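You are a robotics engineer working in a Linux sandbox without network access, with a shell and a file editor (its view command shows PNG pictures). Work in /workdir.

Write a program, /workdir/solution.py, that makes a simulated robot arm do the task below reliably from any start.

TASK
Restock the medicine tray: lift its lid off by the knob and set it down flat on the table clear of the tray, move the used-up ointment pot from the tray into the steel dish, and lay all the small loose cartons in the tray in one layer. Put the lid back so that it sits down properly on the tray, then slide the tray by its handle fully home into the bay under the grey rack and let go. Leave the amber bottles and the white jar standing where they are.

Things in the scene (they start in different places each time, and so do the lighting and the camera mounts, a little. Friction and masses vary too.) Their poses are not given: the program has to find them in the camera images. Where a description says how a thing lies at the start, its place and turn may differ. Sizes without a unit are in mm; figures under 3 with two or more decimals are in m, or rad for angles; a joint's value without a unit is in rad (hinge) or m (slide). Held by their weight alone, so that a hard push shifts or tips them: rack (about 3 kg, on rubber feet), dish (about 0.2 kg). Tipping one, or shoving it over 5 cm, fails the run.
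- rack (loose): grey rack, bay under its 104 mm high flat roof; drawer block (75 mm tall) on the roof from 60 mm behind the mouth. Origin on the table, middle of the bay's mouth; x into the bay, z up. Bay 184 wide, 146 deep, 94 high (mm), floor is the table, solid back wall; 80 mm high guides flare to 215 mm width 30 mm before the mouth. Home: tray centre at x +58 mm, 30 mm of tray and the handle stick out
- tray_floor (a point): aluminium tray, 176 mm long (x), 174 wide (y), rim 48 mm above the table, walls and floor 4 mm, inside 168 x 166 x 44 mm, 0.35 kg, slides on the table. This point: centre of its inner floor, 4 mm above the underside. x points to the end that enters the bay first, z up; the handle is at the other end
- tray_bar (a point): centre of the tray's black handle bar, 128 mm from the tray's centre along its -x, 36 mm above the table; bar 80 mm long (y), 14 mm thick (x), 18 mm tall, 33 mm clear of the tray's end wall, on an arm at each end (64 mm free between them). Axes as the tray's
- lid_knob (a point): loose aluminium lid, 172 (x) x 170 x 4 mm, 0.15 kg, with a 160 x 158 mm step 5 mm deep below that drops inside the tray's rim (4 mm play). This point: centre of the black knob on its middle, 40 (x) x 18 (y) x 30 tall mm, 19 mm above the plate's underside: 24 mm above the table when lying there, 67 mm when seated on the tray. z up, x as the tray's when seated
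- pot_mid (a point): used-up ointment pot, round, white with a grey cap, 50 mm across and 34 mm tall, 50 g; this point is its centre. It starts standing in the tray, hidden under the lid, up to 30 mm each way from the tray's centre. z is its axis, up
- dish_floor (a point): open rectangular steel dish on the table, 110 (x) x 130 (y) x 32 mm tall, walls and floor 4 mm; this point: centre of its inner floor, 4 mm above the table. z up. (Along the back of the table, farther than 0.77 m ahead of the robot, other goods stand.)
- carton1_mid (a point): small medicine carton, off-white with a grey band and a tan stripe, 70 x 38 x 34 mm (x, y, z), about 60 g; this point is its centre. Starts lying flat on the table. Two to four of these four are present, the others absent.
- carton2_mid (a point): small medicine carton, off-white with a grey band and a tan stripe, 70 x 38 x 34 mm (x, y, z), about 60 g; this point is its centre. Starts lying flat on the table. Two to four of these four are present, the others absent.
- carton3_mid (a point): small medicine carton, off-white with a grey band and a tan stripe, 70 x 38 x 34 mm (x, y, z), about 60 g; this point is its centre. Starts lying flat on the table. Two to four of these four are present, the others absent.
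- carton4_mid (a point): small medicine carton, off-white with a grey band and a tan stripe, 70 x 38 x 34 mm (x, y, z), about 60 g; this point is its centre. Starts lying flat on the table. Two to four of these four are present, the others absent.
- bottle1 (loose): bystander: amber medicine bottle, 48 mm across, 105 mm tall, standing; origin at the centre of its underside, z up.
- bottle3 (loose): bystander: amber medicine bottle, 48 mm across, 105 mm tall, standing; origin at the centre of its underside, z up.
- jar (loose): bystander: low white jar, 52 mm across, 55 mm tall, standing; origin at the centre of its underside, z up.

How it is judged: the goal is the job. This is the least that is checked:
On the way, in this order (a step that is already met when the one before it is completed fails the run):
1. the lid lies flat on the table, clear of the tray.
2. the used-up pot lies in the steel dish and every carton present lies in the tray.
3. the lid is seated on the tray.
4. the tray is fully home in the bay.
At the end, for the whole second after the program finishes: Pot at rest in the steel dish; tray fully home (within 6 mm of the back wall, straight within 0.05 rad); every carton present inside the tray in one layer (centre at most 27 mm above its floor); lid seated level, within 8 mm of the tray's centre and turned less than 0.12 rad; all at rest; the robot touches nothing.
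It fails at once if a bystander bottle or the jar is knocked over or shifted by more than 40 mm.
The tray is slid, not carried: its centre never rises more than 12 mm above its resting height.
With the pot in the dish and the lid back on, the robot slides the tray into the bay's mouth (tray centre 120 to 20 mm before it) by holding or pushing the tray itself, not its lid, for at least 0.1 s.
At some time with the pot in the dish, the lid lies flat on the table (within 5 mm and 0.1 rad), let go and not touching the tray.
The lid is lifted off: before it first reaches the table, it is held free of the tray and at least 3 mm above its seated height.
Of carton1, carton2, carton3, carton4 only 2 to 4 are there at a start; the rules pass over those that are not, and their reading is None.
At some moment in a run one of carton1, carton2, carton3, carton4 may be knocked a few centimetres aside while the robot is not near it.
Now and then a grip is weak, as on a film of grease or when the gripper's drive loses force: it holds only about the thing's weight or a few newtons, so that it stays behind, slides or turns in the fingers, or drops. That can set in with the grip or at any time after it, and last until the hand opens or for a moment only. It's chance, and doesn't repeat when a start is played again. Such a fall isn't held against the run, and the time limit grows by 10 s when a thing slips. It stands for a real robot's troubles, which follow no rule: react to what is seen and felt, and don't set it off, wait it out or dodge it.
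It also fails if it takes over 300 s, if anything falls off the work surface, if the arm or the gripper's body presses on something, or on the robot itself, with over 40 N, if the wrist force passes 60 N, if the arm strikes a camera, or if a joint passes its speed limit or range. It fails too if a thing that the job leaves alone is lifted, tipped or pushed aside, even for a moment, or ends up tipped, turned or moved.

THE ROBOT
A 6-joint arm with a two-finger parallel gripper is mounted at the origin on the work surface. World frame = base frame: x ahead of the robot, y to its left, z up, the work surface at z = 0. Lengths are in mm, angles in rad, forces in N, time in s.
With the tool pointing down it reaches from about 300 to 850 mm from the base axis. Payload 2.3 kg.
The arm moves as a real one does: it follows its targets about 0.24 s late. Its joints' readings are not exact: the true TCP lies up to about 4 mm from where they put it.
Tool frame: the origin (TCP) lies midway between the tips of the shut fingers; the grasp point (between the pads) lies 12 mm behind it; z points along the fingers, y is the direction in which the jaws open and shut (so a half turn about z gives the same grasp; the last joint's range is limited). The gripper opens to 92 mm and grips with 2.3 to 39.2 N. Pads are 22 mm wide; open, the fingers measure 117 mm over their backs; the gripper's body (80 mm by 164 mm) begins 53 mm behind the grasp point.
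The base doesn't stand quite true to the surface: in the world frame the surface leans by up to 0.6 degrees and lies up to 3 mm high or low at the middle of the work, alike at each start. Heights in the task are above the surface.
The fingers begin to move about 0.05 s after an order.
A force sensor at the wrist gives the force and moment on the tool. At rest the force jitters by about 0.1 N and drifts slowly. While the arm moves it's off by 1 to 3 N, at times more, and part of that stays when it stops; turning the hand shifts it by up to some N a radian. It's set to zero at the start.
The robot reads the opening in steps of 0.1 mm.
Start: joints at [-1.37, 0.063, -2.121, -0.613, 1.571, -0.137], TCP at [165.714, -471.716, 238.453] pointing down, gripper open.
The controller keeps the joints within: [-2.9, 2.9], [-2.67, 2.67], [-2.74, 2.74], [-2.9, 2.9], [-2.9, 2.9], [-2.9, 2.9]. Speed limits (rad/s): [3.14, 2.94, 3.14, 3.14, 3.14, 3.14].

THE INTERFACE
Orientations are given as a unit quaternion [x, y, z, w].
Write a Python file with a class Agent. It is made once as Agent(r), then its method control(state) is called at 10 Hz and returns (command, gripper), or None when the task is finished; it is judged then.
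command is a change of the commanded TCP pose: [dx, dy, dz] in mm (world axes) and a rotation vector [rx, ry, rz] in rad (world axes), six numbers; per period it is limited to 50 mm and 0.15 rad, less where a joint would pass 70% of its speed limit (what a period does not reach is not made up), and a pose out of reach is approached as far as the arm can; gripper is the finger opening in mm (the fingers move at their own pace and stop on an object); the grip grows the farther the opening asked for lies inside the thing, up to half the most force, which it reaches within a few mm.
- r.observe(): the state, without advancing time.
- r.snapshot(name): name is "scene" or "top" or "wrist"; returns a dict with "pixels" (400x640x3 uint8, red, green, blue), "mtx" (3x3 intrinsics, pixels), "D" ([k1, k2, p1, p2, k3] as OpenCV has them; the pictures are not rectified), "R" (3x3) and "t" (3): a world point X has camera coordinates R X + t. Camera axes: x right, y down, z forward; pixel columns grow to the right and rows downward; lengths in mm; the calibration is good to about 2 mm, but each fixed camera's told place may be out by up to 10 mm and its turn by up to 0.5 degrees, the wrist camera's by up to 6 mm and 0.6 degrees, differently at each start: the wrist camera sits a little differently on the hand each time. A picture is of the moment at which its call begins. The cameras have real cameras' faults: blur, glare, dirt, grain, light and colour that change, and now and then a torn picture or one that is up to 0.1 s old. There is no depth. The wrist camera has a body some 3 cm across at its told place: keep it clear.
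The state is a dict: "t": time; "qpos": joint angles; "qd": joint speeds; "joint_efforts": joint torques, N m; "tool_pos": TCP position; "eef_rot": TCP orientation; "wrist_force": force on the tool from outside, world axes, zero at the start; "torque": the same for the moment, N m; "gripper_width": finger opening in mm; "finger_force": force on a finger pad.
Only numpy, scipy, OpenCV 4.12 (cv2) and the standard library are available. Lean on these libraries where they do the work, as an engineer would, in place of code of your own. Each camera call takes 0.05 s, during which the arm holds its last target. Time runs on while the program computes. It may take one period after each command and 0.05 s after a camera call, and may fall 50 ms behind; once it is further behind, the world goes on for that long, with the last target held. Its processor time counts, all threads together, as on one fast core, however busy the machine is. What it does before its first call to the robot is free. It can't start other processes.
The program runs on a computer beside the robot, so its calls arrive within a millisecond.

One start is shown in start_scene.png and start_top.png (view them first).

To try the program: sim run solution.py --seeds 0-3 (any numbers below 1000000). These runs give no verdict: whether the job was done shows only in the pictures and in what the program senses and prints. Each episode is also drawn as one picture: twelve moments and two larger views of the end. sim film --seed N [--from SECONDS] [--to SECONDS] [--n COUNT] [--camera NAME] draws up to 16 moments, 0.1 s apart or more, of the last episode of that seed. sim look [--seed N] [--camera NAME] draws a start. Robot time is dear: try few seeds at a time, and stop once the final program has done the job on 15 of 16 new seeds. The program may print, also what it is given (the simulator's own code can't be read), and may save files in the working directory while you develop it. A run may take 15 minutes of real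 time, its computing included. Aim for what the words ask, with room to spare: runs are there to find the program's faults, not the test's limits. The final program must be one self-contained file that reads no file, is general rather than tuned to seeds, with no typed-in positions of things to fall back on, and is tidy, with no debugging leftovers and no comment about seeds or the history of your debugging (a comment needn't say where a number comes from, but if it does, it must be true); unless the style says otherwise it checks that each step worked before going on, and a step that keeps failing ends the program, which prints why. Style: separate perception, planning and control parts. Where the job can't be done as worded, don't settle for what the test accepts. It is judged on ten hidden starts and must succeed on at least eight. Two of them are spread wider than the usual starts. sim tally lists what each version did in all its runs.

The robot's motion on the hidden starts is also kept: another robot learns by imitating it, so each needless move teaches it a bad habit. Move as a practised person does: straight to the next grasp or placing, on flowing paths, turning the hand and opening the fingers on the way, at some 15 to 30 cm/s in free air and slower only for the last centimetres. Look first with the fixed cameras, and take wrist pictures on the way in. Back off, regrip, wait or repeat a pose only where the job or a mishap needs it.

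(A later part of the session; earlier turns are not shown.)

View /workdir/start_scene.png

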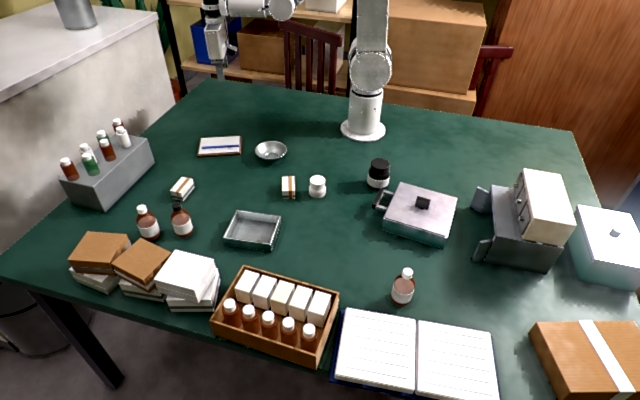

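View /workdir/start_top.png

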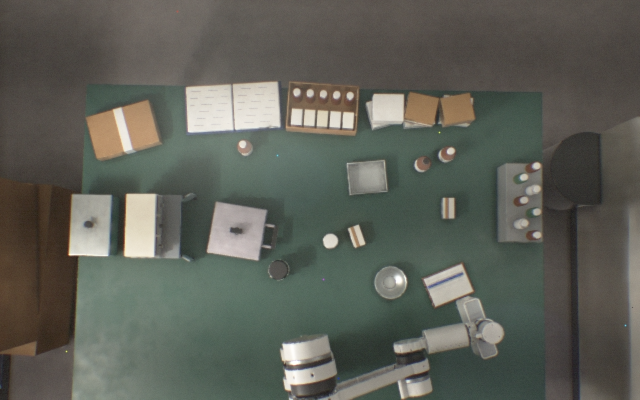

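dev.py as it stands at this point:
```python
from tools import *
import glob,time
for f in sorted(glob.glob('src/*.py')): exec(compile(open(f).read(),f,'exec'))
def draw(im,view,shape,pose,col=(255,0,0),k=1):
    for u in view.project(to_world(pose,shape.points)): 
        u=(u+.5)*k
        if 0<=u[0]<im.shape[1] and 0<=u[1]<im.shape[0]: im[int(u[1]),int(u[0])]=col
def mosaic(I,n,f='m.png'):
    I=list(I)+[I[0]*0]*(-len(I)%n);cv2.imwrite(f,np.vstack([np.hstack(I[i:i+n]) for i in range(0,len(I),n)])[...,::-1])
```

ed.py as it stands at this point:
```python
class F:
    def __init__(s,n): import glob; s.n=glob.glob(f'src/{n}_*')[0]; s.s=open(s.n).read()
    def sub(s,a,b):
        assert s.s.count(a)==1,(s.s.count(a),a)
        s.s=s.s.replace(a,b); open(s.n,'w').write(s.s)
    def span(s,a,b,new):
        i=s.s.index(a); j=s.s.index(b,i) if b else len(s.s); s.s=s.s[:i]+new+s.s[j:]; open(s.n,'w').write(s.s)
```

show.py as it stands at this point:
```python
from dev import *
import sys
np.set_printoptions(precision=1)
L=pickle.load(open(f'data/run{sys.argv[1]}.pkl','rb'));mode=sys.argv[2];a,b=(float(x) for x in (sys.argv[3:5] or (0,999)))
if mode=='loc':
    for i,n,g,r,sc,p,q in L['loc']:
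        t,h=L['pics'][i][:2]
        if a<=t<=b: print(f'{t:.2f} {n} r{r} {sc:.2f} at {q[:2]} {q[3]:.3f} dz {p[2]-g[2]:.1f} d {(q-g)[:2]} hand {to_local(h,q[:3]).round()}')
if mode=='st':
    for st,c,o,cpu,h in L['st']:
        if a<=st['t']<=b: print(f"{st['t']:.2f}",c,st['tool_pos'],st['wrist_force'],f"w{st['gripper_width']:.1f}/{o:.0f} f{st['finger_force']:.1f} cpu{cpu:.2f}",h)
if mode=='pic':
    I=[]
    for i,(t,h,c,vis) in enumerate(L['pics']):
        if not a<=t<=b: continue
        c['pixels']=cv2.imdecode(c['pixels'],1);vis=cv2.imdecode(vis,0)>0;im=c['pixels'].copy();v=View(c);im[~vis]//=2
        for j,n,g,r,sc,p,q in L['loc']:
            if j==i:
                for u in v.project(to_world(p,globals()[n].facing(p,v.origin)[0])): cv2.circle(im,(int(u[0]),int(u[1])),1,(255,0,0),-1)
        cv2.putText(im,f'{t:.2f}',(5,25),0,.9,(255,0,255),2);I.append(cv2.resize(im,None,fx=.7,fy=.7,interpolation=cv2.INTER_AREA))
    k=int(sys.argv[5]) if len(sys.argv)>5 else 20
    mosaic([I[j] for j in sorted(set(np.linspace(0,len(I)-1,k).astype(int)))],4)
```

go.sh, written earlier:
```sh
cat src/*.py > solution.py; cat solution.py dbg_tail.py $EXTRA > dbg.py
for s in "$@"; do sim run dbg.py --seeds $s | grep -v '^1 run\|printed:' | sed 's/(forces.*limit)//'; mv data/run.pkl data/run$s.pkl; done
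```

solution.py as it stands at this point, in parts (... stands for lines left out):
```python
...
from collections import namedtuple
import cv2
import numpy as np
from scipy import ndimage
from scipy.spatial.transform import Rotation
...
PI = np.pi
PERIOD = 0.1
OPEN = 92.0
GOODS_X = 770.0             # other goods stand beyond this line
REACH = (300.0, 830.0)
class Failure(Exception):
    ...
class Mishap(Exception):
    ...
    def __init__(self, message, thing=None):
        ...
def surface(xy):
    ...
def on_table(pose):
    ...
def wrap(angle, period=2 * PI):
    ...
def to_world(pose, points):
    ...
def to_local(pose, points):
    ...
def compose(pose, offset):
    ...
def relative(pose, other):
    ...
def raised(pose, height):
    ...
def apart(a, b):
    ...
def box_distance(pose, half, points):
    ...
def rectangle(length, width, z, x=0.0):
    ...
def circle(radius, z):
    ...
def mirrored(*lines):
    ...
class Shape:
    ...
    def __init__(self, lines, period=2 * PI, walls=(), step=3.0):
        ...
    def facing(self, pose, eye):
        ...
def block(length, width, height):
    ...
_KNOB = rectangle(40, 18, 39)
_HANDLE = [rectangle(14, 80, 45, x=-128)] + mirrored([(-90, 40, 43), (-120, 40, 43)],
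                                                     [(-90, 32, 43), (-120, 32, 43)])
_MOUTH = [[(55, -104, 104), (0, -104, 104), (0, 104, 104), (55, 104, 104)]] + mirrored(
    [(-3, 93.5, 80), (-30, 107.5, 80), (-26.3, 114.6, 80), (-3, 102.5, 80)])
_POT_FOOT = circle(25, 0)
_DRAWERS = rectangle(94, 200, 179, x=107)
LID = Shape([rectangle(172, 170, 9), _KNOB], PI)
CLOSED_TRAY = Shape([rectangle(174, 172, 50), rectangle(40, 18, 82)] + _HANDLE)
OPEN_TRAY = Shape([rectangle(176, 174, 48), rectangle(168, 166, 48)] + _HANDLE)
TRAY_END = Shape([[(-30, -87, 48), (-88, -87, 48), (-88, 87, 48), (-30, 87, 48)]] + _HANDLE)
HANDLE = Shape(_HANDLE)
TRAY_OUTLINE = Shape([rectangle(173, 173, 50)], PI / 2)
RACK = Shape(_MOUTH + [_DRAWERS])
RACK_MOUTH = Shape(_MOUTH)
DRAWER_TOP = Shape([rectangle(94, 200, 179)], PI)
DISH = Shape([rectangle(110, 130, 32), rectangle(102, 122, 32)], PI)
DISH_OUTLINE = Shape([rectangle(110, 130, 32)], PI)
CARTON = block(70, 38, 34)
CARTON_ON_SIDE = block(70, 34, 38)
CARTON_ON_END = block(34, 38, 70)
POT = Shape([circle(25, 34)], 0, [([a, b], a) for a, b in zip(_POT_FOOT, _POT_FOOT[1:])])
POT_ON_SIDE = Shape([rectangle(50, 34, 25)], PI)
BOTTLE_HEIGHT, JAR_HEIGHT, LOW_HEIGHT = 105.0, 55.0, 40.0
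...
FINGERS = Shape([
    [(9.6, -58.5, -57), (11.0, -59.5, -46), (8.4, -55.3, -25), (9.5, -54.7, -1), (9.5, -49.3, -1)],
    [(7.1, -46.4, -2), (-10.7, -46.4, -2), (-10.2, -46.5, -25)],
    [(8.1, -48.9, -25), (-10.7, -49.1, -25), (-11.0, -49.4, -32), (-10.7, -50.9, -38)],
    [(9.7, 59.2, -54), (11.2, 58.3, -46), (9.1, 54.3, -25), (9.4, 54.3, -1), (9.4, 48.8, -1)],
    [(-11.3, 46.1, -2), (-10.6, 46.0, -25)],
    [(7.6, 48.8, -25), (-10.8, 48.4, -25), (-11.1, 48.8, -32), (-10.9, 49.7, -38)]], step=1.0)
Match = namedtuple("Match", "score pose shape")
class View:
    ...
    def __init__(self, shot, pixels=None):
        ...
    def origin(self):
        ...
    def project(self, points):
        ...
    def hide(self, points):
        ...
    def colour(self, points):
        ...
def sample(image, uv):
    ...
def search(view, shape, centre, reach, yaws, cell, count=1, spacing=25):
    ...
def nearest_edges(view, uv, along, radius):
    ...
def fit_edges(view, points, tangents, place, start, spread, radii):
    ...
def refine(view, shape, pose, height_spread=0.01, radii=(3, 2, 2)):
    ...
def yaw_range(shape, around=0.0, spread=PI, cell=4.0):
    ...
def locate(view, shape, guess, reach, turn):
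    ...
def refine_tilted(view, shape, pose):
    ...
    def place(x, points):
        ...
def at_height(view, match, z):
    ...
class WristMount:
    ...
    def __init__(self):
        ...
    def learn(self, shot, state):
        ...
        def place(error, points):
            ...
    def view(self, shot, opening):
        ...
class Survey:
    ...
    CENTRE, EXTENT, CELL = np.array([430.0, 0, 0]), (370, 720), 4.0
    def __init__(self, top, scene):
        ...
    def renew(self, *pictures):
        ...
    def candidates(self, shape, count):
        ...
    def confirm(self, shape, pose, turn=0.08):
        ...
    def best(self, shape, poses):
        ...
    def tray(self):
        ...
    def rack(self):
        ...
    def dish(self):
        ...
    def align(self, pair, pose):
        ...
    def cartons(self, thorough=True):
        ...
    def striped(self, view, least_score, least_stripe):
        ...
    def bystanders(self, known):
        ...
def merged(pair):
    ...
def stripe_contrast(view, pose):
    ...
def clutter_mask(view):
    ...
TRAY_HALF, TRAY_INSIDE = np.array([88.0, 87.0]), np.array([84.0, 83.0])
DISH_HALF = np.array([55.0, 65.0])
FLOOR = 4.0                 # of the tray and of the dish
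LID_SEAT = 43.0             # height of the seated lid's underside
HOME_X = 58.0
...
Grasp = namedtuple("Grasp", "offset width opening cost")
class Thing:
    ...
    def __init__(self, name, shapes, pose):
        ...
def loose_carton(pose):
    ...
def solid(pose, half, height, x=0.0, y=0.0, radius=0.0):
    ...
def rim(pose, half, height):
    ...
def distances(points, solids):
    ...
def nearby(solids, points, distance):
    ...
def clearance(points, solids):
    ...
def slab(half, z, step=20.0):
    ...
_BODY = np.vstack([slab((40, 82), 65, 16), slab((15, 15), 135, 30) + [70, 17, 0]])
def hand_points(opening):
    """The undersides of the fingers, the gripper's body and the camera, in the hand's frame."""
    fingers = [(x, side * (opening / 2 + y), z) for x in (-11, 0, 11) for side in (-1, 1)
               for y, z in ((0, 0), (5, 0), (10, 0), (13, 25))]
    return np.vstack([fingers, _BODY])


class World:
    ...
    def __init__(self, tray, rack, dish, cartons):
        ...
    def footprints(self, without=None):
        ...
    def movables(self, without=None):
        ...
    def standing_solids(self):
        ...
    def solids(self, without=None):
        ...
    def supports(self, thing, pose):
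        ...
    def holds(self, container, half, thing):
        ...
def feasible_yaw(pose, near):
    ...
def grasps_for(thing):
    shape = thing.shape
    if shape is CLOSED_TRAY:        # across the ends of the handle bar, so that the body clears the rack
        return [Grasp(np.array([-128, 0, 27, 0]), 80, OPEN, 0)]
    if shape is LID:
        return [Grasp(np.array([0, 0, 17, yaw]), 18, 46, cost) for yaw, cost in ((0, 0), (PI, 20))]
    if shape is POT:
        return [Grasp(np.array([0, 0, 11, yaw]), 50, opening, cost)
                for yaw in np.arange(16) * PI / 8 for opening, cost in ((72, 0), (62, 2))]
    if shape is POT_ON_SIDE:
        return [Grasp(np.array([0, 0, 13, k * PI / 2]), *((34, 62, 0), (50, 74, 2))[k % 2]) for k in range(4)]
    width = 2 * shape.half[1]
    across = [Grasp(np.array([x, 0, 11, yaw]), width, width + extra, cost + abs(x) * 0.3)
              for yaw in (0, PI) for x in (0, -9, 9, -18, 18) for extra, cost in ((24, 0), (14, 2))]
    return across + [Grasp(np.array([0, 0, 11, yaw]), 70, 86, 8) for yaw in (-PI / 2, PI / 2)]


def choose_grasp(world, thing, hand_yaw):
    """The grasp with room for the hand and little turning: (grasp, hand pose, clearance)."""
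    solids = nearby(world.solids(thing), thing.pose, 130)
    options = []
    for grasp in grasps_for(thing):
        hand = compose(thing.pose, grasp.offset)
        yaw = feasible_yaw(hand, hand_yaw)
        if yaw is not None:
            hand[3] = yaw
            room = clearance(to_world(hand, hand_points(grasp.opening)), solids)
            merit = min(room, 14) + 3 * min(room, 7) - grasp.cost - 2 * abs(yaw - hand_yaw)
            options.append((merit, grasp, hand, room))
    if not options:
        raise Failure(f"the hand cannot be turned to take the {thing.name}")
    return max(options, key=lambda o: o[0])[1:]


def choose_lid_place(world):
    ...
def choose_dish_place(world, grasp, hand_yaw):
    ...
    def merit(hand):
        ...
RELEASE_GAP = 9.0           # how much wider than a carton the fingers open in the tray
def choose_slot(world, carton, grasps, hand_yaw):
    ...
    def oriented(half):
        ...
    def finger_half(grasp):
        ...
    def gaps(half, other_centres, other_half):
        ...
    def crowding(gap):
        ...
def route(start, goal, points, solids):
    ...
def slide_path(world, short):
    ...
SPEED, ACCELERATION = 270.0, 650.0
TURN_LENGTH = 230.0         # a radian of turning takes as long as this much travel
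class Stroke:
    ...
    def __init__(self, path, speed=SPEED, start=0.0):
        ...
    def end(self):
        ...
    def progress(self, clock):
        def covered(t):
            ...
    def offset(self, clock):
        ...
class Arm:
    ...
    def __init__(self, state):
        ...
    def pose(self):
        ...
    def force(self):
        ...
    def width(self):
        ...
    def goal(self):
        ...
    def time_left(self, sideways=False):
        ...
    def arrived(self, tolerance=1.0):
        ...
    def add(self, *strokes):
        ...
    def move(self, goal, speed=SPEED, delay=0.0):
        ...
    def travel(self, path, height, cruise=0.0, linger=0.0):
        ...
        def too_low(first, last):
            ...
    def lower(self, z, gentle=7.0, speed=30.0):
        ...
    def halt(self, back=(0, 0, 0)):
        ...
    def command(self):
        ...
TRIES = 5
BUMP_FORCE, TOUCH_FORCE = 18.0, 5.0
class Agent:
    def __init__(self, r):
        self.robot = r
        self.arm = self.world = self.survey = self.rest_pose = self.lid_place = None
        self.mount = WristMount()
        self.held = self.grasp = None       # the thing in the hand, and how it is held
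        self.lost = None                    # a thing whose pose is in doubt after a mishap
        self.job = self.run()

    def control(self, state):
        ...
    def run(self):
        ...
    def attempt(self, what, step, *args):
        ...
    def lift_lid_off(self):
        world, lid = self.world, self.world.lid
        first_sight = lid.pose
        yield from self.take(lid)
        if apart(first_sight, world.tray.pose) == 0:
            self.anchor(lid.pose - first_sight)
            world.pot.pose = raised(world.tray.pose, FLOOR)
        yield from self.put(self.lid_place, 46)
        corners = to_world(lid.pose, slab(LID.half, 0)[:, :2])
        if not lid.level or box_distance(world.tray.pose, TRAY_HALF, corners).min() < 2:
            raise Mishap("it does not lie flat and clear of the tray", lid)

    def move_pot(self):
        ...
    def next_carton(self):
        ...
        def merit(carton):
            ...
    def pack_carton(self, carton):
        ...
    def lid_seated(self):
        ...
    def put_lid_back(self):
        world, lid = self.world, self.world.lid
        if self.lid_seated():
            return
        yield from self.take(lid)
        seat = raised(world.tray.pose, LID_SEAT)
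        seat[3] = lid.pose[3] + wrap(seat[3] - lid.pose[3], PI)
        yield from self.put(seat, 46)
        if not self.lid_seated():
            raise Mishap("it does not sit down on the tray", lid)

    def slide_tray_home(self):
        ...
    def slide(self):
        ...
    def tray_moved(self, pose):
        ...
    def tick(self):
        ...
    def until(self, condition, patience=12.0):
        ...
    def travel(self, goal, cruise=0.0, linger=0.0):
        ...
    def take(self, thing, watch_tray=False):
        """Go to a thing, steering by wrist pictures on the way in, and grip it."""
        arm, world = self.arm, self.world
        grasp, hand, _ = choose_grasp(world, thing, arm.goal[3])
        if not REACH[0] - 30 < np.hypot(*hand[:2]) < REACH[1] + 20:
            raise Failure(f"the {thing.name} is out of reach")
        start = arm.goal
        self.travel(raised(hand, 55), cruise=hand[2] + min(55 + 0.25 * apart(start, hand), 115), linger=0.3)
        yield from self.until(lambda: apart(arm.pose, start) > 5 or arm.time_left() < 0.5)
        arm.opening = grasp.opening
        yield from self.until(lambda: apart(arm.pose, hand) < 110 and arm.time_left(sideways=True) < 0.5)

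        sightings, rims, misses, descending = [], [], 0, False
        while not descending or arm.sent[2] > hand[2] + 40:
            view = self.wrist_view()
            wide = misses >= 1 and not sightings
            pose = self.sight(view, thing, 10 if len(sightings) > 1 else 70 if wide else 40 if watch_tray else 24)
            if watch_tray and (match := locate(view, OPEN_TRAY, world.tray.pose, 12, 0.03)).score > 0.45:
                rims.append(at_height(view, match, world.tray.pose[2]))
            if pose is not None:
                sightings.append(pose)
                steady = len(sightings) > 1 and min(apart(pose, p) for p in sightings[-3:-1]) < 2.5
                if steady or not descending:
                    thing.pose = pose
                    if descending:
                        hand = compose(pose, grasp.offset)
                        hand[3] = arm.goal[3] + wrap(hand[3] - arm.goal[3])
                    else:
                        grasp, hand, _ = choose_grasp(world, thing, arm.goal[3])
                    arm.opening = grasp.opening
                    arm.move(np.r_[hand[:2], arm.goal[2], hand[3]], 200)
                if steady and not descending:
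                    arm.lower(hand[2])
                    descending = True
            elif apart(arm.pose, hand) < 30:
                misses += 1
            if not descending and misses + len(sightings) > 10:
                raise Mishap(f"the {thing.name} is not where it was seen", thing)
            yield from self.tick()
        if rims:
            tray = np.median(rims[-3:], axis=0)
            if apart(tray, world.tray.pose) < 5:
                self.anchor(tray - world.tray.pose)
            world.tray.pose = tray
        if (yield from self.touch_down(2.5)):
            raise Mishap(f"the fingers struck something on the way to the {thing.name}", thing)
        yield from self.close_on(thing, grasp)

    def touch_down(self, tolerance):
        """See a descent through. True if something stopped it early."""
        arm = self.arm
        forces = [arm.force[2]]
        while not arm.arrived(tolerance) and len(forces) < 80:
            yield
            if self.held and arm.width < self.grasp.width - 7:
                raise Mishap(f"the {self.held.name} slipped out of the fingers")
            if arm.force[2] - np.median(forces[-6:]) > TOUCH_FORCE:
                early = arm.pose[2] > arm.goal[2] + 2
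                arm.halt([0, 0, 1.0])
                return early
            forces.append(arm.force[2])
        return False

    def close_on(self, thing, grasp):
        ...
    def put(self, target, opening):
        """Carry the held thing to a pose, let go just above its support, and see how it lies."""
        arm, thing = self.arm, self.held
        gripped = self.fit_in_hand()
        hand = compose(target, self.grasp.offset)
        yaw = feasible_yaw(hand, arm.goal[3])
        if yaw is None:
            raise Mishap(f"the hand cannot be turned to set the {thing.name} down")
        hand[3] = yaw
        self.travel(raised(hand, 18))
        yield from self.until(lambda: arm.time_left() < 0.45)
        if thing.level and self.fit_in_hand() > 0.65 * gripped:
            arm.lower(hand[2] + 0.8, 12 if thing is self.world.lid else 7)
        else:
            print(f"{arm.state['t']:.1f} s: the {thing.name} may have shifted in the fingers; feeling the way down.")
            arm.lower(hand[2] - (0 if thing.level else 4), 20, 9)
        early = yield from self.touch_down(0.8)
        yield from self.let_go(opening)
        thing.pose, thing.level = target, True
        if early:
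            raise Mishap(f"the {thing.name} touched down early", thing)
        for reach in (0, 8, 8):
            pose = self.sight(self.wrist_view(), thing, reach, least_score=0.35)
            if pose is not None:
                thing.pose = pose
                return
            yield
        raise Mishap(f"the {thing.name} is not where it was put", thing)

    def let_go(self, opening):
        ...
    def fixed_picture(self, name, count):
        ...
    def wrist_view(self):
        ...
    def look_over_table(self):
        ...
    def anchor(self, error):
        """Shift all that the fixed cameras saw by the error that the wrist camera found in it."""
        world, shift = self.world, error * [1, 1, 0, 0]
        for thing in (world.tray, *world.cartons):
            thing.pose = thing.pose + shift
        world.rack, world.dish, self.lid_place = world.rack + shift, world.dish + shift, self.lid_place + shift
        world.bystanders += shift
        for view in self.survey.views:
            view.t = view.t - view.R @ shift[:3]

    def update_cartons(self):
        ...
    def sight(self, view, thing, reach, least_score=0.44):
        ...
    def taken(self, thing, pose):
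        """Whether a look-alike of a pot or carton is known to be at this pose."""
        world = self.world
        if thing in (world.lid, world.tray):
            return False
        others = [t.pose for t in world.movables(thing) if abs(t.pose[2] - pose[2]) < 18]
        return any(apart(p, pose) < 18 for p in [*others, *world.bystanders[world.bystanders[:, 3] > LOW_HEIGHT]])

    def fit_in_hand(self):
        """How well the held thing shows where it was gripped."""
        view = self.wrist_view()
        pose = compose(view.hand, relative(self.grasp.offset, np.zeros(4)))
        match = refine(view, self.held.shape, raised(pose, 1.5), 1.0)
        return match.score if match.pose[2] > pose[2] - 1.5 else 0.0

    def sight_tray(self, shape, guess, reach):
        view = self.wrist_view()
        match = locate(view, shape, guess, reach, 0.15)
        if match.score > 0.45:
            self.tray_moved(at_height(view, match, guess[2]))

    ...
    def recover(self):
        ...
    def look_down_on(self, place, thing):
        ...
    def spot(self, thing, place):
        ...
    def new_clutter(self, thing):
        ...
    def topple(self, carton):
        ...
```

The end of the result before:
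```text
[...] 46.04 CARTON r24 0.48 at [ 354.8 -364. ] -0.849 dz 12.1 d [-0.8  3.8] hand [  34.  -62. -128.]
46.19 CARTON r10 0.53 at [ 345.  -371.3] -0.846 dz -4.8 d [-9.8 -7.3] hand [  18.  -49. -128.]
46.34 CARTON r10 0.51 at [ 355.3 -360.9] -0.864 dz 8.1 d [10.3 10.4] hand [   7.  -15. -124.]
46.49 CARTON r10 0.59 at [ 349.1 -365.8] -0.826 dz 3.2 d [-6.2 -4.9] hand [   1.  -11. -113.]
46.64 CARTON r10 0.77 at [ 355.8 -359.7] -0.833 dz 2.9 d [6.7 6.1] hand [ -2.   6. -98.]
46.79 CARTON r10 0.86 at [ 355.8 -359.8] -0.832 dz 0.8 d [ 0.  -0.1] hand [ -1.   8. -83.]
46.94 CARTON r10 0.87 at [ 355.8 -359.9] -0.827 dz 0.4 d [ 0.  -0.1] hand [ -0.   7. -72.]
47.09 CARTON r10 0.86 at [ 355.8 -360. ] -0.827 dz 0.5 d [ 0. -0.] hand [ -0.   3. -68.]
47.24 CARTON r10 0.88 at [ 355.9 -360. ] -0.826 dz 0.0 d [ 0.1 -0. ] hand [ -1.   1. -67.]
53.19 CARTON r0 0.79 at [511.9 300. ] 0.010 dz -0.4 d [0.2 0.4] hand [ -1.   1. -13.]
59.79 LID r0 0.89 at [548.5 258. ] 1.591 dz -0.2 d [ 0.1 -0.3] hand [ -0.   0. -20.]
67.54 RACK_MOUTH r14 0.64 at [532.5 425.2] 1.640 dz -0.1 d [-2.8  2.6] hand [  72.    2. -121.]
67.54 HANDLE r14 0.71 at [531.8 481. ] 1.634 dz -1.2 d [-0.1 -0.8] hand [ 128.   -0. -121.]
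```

```bash
cd /workdir; python3 - <<'E'
from dev import *
I=[]
for s,T in((5,(6.4,7.6,24,32.5)),(8,(6.4,7.8,23.5,58.3)),(0,(11,17.6,43.3,58.8))):
    L=pickle.load(open(f'data/run{s}.pkl','rb'))
    for t in T: I.append(cv2.resize(cv2.imdecode(min(L['pics'],key=lambda p:abs(p[0]-t))[2]['pixels'],1),None,fx=.75,fy=.75))
mosaic(I,4)
E
```

View /workdir/m.png

View /workdir/pics/film_33_5.png

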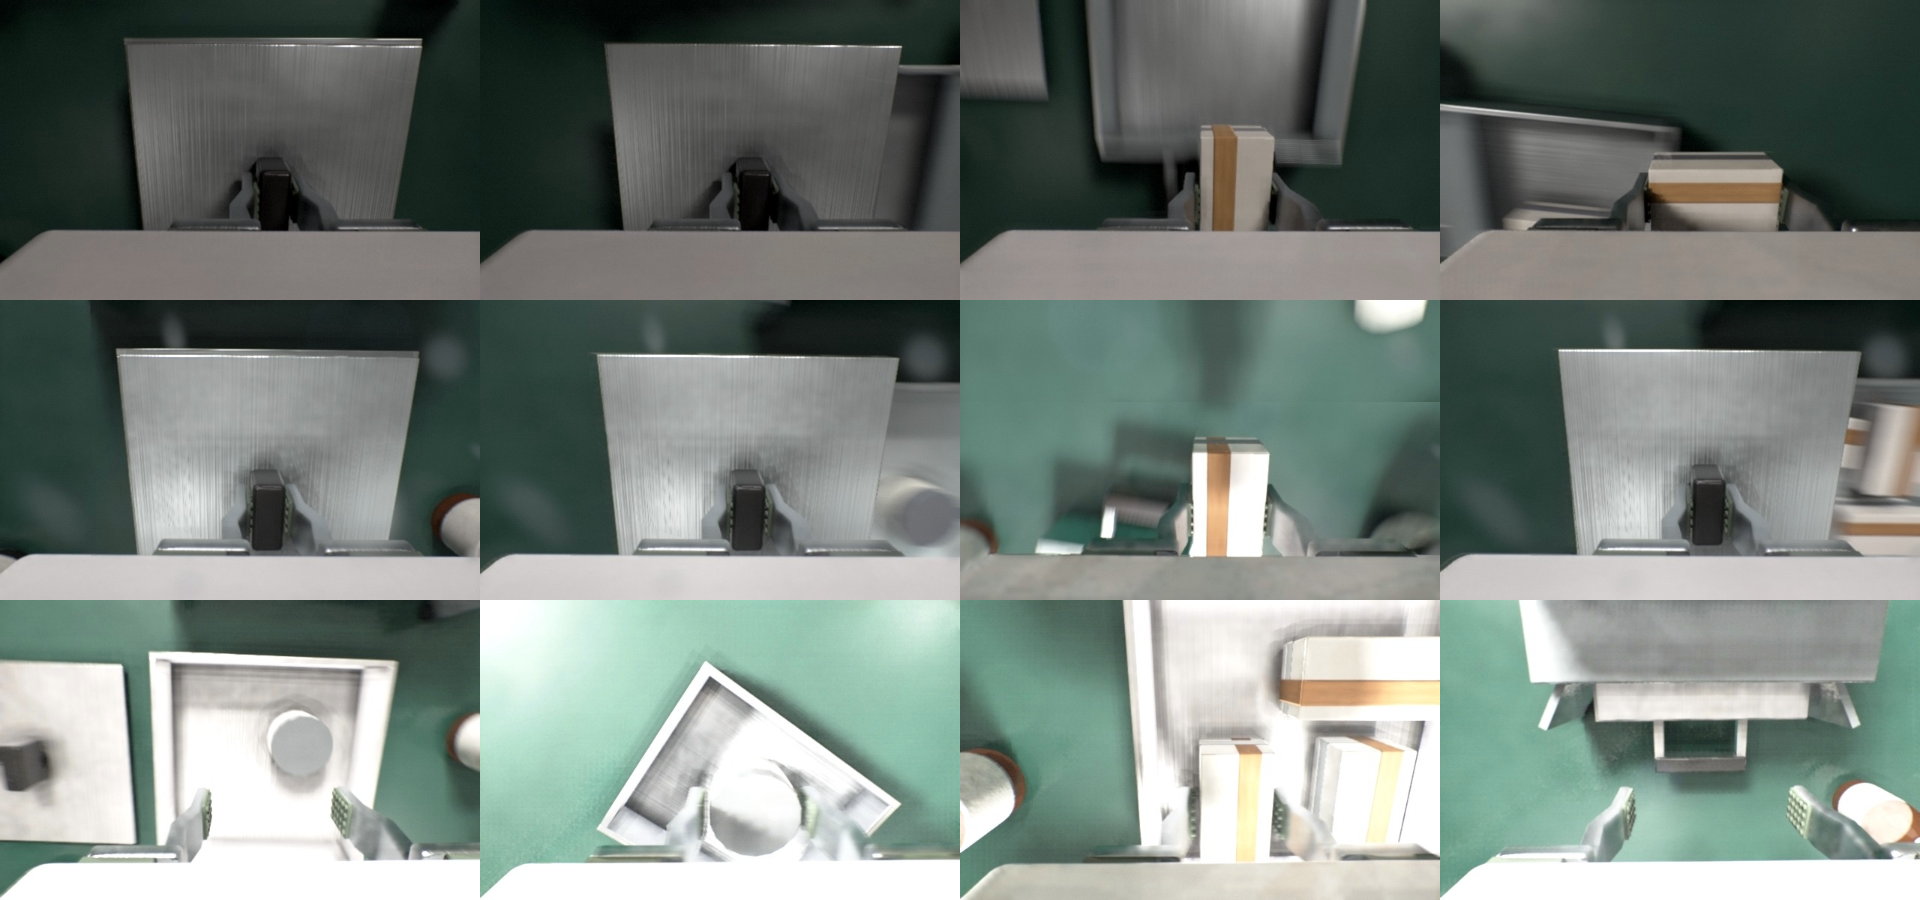

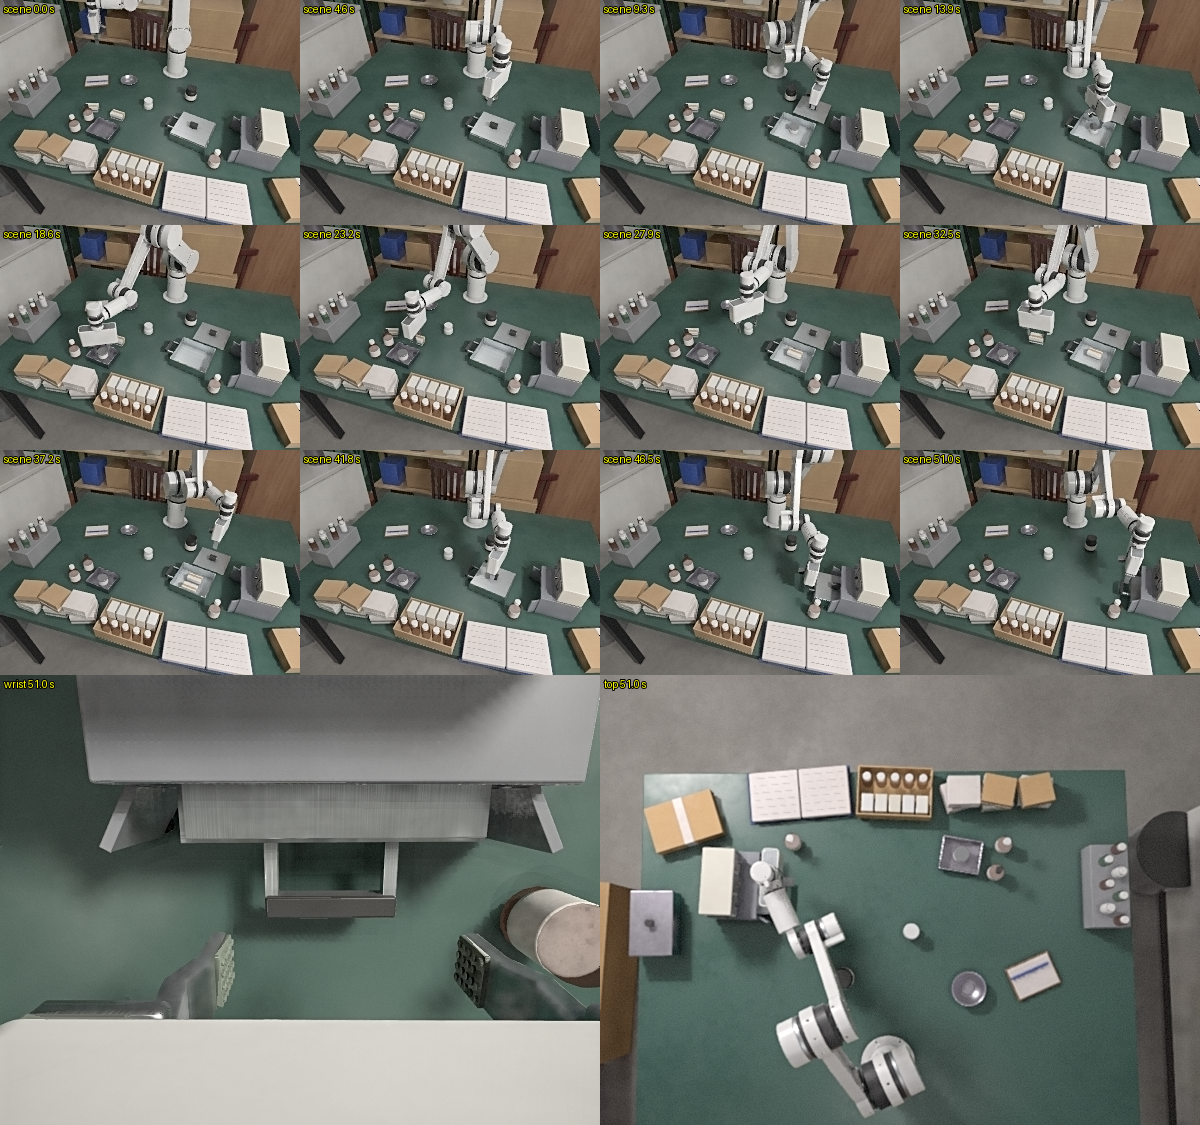

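```bash
cd /workdir; python3 - <<'E'
from ed import F
f=F('c')
f.sub('((0, 0), (5, 0), (10, 0), (13, 25))','((0, 0), (5, 0), (10, 0), (13, 44))')
f.sub('((72, 0), (62, 2))','((70, 0), (63, 1))')
f.sub('def choose_grasp(world, thing, hand_yaw):','def choose_grasp(world, thing, hand_yaw, turn_cost=2.0):')
f.sub('grasp.cost - 2 * abs','grasp.cost - turn_cost * abs')
f=F('e')
f.span('        yield from self.until(lambda: apart(arm.pose, hand) < 110','    def touch_down','''        early = watch_tray or not self.anchored         # the thing's place is only roughly known
        yield from self.until(lambda: apart(arm.pose, hand) < (110 if early else 50)
                              and arm.time_left(sideways=True) < (0.5 if early else 0.2))
        grasp = yield from self.steer_in(thing, grasp, hand, watch_tray)
        if (yield from self.touch_down(3.0)):
            raise Mishap(f"the fingers struck something on the way to the {thing.name}", thing)
        yield from self.close_on(thing, grasp)

    def steer_in(self, thing, grasp, hand, watch_tray):
        """Correct the approach picture by picture, and go down once two sightings agree."""
        arm, world = self.arm, self.world
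        sightings, rims, misses, descending = [], [], 0, False
        while not descending or arm.sent[2] > hand[2] + 38:
            view = self.wrist_view()
            overhead = apart(arm.pose, hand) < 15
            pose = self.sight(view, thing, 12 if descending else 70 if misses > 1 else 40 if watch_tray else 24)
            if watch_tray and (match := locate(view, OPEN_TRAY, world.tray.pose, 12, 0.03)).score > 0.45:
                rims.append(at_height(view, match, world.tray.pose[2]))
            steady = pose is not None and any(apart(pose, p) < 3 for p in sightings[-2:])
            if steady or (pose is not None and not descending and apart(pose, thing.pose) > 12):
                thing.pose = pose
                if descending:
                    hand = compose(pose, grasp.offset)
                    hand[3] = arm.goal[3] + wrap(hand[3] - arm.goal[3])
                else:
                    grasp, hand, _ = choose_grasp(world, thing, arm.goal[3], turn_cost=10)
                arm.opening = grasp.opening
                arm.move(np.r_[hand[:2], arm.goal[2], hand[3]])
            if steady and not descending:
                arm.lower(hand[2], 5, 40)
                descending = True
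            if pose is not None:
                sightings.append(pose)
            elif apart(arm.pose, hand) < 30:
                misses += 1
            if not descending and misses + len(sightings) > 10:
                raise Mishap(f"the {thing.name} is not where it was seen", thing)
            yield from self.tick()
            if steady and (len(sightings) > 5 or overhead and not watch_tray):
                break
        if rims:
            tray = np.median(rims[-3:], axis=0)
            if apart(tray, world.tray.pose) < 5:
                self.anchor(tray - world.tray.pose)
            world.tray.pose = tray
        return grasp

''')
f.sub('''        first_sight = lid.pose
        yield from self.take(lid)
        if apart(first_sight, world.tray.pose) == 0:
            self.anchor(lid.pose - first_sight)
''','''        yield from self.take(lid)
        if not self.anchored:
            self.anchor(lid.pose - world.tray.pose)
''')
f.sub('        self.job = self.run()','        self.anchored = False               # whether the wrist camera has corrected the survey\n        self.job = self.run()')
f.sub('        world.bystanders += shift\n','        world.bystanders += shift\n        self.anchored = True\n')
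f.sub('        gripped = self.fit_in_hand()\n','')
f.sub('self.fit_in_hand() > 0.65 * gripped','self.still_in_place()')
f.span('    def fit_in_hand','    def sight_tray','''    def still_in_place(self):
        """Whether the held thing shows where it was gripped, neither turned nor slid down."""
        view = self.wrist_view()
        pose = compose(view.hand, relative(self.grasp.offset, np.zeros(4)))
        match = locate(view, self.held.shape, pose, 0, 0)
        return match.score > 0.35 and match.pose[2] > pose[2] - 3.5

''')
f.sub('least_score=0.35)','least_score=0.28)')
E
sh go.sh 2 3 6 9 11 12; for s in 2 3 6 9 11 12; do echo; python3 show.py $s loc | grep ' r0\|RACK'|cut -d' ' -f1,2,4,8-; done
```

```text
seed 2: ran (60.23 s, 0.73 s of it while the program computed)
  peaks : {'wrist_N': 14.04, 'joint_speed': 0.36}
    6.6 s, trying to lift the lid off: the lid slipped out of the fingers.
    Done: the tray is restocked and home.
    packed [array([-46.6 ,   0.95,  -1.57]), array([29.98, 36.93,  0.01]), array([ 26.17, -28.7 ,   0.01])] lid [-0.76  0.8  43.    0.  ] tray [64.01 -1.64 -0.42 -0.  ]
seed 2 drawn, picture: /workdir/pics/film_35_2.png
seed 3: ran (48.44 s, 1.09 s of it while the program computed)
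  peaks : {'wrist_N': 12.07, 'joint_speed': 0.47}
    Done: the tray is restocked and home.
    packed [array([  1.32, -22.95,  -3.12]), array([ 0.88, 42.5 , -0.  ])] lid [ 0.77  0.74 43.    0.01] tray [55.59 -1.06 -0.52  0.  ]
seed 3 drawn, picture: /workdir/pics/film_36_3.png
seed 6: ran (55.94 s, 1.19 s of it while the program computed)
  peaks : {'wrist_N': 15.76, 'joint_speed': 0.46}
    Done: the tray is restocked and home.
    packed [array([-35.17,  -1.34,  -1.58]), array([ 37.14, -36.02,  -0.  ]), array([36.83, 28.82, -1.58])] lid [-0.38  0.06 43.    0.  ] tray [54.44  1.39 -0.47  0.01]
seed 6 drawn, picture: /workdir/pics/film_37_6.png
seed 9: ran (31.53 s, 1.58 s of it while the program computed)
  peaks : {'wrist_N': 7.44, 'joint_speed': 0.45}
    13.7 s, trying to move the pot to the dish: the pot slipped out of the fingers.
    19.5 s, trying to move the pot to the dish: the fingers did not close properly on the pot.
    23.2 s, trying to move the pot to the dish: the fingers did not close properly on the pot.
    26.7 s, trying to move the pot to the dish: the fingers did not close properly on the pot.
    30.2 s, trying to move the pot to the dish: the fingers did not close properly on the pot.
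    Stopped: could not move the pot to the dish in 5 tries.
    packed [] lid [ 87.46 245.19  -1.01  -0.  ] tray [-157.13   16.53    1.32    0.17]
seed 9 drawn, picture: /workdir/pics/film_38_9.png
seed 11: ran (64.68 s, 0.68 s of it while the program computed)
  peaks : {'wrist_N': 15.29, 'joint_speed': 0.48}
    Done: the tray is restocked and home.
    packed [array([ 23.04, -52.49,   3.14]), array([35.45, 24.33, -1.57]), array([-36.31,  43.05,   3.13]), array([-42.51, -17.68,   1.57])] lid [-1.48  0.27 43.    0.  ] tray [56.79 -1.87 -0.42 -0.01]
seed 11 drawn, picture: /workdir/pics/film_39_11.png
seed 12: ran (55.09 s, 0.69 s of it while the program computed)
  peaks : {'wrist_N': 16.2, 'joint_speed': 0.46}
    Done: the tray is restocked and home.
    packed [array([ 29.92, -35.05,   0.01]), array([36.5 , 32.1 , -1.56]), array([-35.79,  32.52,  -1.56])] lid [ 0.69  1.28 43.   -0.01] tray [54.44 -1.67 -0.39  0.  ]
seed 12 drawn, picture: /workdir/pics/film_40_12.png

11.28 LID 0.81 1.304 dz 0.9 d [1.1 1.1] hand [  1.  -1. -18.]
12.93 LID 0.90 1.299 dz 0.9 d [1.5 1.4] hand [  1.  -1. -20.]
17.83 POT 0.86 -134.5] 0.811 dz -0.4 d [-0.4 -0.3] hand [ -1.   0. -13.]
19.48 POT 0.73 -237.6] 0.658 dz -1.6 d [-0.7 -0.2] hand [ -1.   1. -14.]
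25.43 CARTON 0.80 90.8] -0.202 dz 3.0 d [-0.2  0.9] hand [ -2.  -0. -13.]
26.88 CARTON 0.88 -0.279 dz 2.1 d [0.1 0.8] hand [ -2.  -0. -14.]
33.43 CARTON 0.75 -5.044 dz 1.7 d [-0.   0.1] hand [  8.   3. -12.]
34.98 CARTON 0.70 1.299 dz -0.0 d [-0.2 -0.5] hand [  0.  -0. -14.]
42.08 CARTON 0.70 -5.201 dz 2.0 d [0.4 0.3] hand [  0.   0. -12.]
43.63 CARTON 0.78 1.295 dz 4.2 d [-0.   1.6] hand [ -1.  -1. -14.]
49.63 LID 0.90 1.297 dz 0.8 d [ 0.7 -0.4] hand [ -1.  -1. -18.]
51.08 LID 0.90 1.289 dz 2.5 d [-0.4 -1.3] hand [ -2.   0. -20.]
58.88 RACK_MOUTH 0.53 1.469 dz -1.4 d [-1.4 -4.5] hand [  64.    1. -121.]

7.99 LID 0.52 ] 1.445 dz 0.6 d [ 0.  -1.2] hand [ -1.  -0. -18.]
9.54 LID 0.88 1.451 dz 0.5 d [0.6 1.7] hand [  1.  -0. -19.]
14.64 POT 0.82 0.796 dz 0.4 d [-0.  -0.4] hand [  2.  11. -13.]
16.29 POT 0.75 -156.1] 0.574 dz -0.3 d [-0.2 -0.3] hand [ -1.   0. -14.]
22.54 CARTON 0.73 -1.602 dz 2.2 d [-0.1  0. ] hand [ -1.  -0. -13.]
24.19 CARTON 0.67 -1.675 dz 1.6 d [-0.  -0.1] hand [ -1.  -0. -14.]
31.24 CARTON 0.74 1.055 dz -0.2 d [ 0.6 -0.7] hand [  0.  -0. -13.]
32.89 CARTON 0.66 1.444 dz 2.0 d [ 0.5 -0.5] hand [ -0.  -0. -14.]
37.79 LID 0.89 1.452 dz 0.1 d [0.2 0.7] hand [  4.  20. -17.]
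39.34 LID 0.79 1.454 dz 1.4 d [ 0.2 -0.7] hand [ -1.  -0. -20.]
47.09 RACK_MOUTH 0.68 1.586 dz 1.1 d [-0.8  2.8] hand [  73.    1. -122.]

7.69 LID 0.80 1.477 dz -0.0 d [-0.1 -0.6] hand [ -1.   0. -18.]
9.34 LID 0.90 88.3] 1.479 dz 0.2 d [ 0.1 -0.8] hand [ -1.   0. -19.]
14.79 POT 0.84 0.916 dz -0.7 d [0.6 1.3] hand [  1.   0. -13.]
16.44 POT 0.71 -172.4] 0.736 dz -0.8 d [0.7 0.8] hand [  1.   0. -14.]
21.94 CARTON 0.65 69.6] -0.207 dz 0.7 d [0.1 0.6] hand [  3. -10. -12.]
23.49 CARTON 0.80 -0.103 dz -0.4 d [1.2 0. ] hand [  0.   0. -14.]
29.54 CARTON 0.72 1.128 dz -1.2 d [-0.1  1.2] hand [  0.   1. -12.]
31.49 CARTON 0.72 1.473 dz -0.6 d [-0.2  0.6] hand [ -0.   0. -14.]
39.19 CARTON 0.53 -0.036 dz -1.1 d [ 0.5 -0.7] hand [ 18.  -1. -12.]
41.14 CARTON 0.73 245.8] -0.101 dz -0.2 d [0.9 0. ] hand [ 18.   0. -14.]
45.79 LID 0.76 1.478 dz 0.3 d [0.1 0.7] hand [  1.  -0. -19.]
47.34 LID 0.81 1.479 dz 1.5 d [-0.4 -1. ] hand [ -1.   1. -20.]
54.59 RACK_MOUTH 0.77 1.540 dz 1.0 d [1.3 2.6] hand [  74.   -1. -122.]

7.74 LID 0.88 1.801 dz 1.4 d [1.  0.1] hand [ -0.  -1. -18.]
9.29 LID 0.88 1.804 dz 0.9 d [0.8 0.1] hand [  0.  -0. -19.]

7.58 LID 0.91 1.323 dz 1.1 d [1.2 0.7] hand [  1.  -1. -18.]
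9.13 LID 0.89 1.323 dz 1.0 d [1.6 1.9] hand [  2.  -1. -20.]
13.83 POT 0.80 -28.4] 0.830 dz 0.2 d [-0.1 -0.5] hand [ -1.  -0. -13.]
15.48 POT 0.74 -128.6] 0.607 dz -1.8 d [-0.5 -0.2] hand [ -1.   0. -14.]
20.48 CARTON 0.83 64.3] -1.599 dz -0.8 d [-0.1  0.2] hand [  0. -18. -13.]
22.43 CARTON 0.49 ] -1.837 dz 2.6 d [-1. -0.] hand [ -2.  -0. -14.]
27.93 CARTON 0.81 0.086 dz 0.1 d [0.4 0.6] hand [  1.   1. -12.]
29.58 CARTON 0.78 -0.258 dz 0.6 d [0.3 0.1] hand [  0.   0. -14.]
36.53 CARTON 0.81 41.2] -1.588 dz 1.6 d [ 0.  -0.1] hand [ -1.   0. -13.]
38.58 CARTON 0.67 -1.845 dz 0.8 d [-0.4  0.6] hand [ -2.  -1. -14.]
46.48 CARTON 0.79 29.2] -4.029 dz 2.2 d [0.1 0.3] hand [ 10.  -9. -13.]
48.43 CARTON 0.84 2.877 dz 1.6 d [0.2 0.2] hand [  1.   0. -14.]
53.58 LID 0.92 252.8] 1.321 dz 1.1 d [1.  0.1] hand [ -0.  -1. -18.]
55.23 LID 0.87 182.9] 1.314 dz 2.6 d [ 0.1 -0.8] hand [ -1.   0. -20.]
63.33 RACK_MOUTH 0.60 1.463 dz 1.4 d [-0.8  3.5] hand [  72.    1. -121.]

7.14 LID 0.76 1.330 dz 1.4 d [0.3 0.9] hand [  1.  -0. -18.]
8.79 LID 0.90 1.339 dz 1.3 d [0.8 0.7] hand [  1.  -0. -19.]
13.84 POT 0.74 0.846 dz 0.4 d [ 0.3 -0.1] hand [ -0.  -0. -13.]
15.49 POT 0.71 -124.1] 0.604 dz -1.1 d [ 0.3 -0.1] hand [ -0.   0. -14.]
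20.14 CARTON 0.79 98.9] 1.156 dz 0.7 d [ 0.5 -0.1] hand [-11.  -4. -12.]
21.79 CARTON 0.79 1.335 dz 2.5 d [ 0.7 -1.4] hand [ -1.  -1. -14.]
29.34 CARTON 0.70 -0.044 dz -0.3 d [0.2 0.3] hand [  0.   0. -12.]
31.19 CARTON 0.78 -0.235 dz 0.1 d [-0.1 -0.1] hand [ -0.  -0. -14.]
38.44 CARTON 0.88 82.8] -0.164 dz 0.9 d [0.2 0.3] hand [ -0.   0. -12.]
40.09 CARTON 0.74 -0.235 dz 1.2 d [-1.1 -0.2] hand [ -2.  -0. -14.]
44.69 LID 0.80 1.334 dz 1.4 d [ 0.5 -0. ] hand [ -0.  -0. -18.]
46.14 LID 0.82 1.319 dz 1.6 d [ 0.4 -0.3] hand [ -1.  -0. -20.]
53.74 RACK_MOUTH 0.73 ] 1.488 dz 2.3 d [-1.   3.6] hand [  74.    2. -122.]
```

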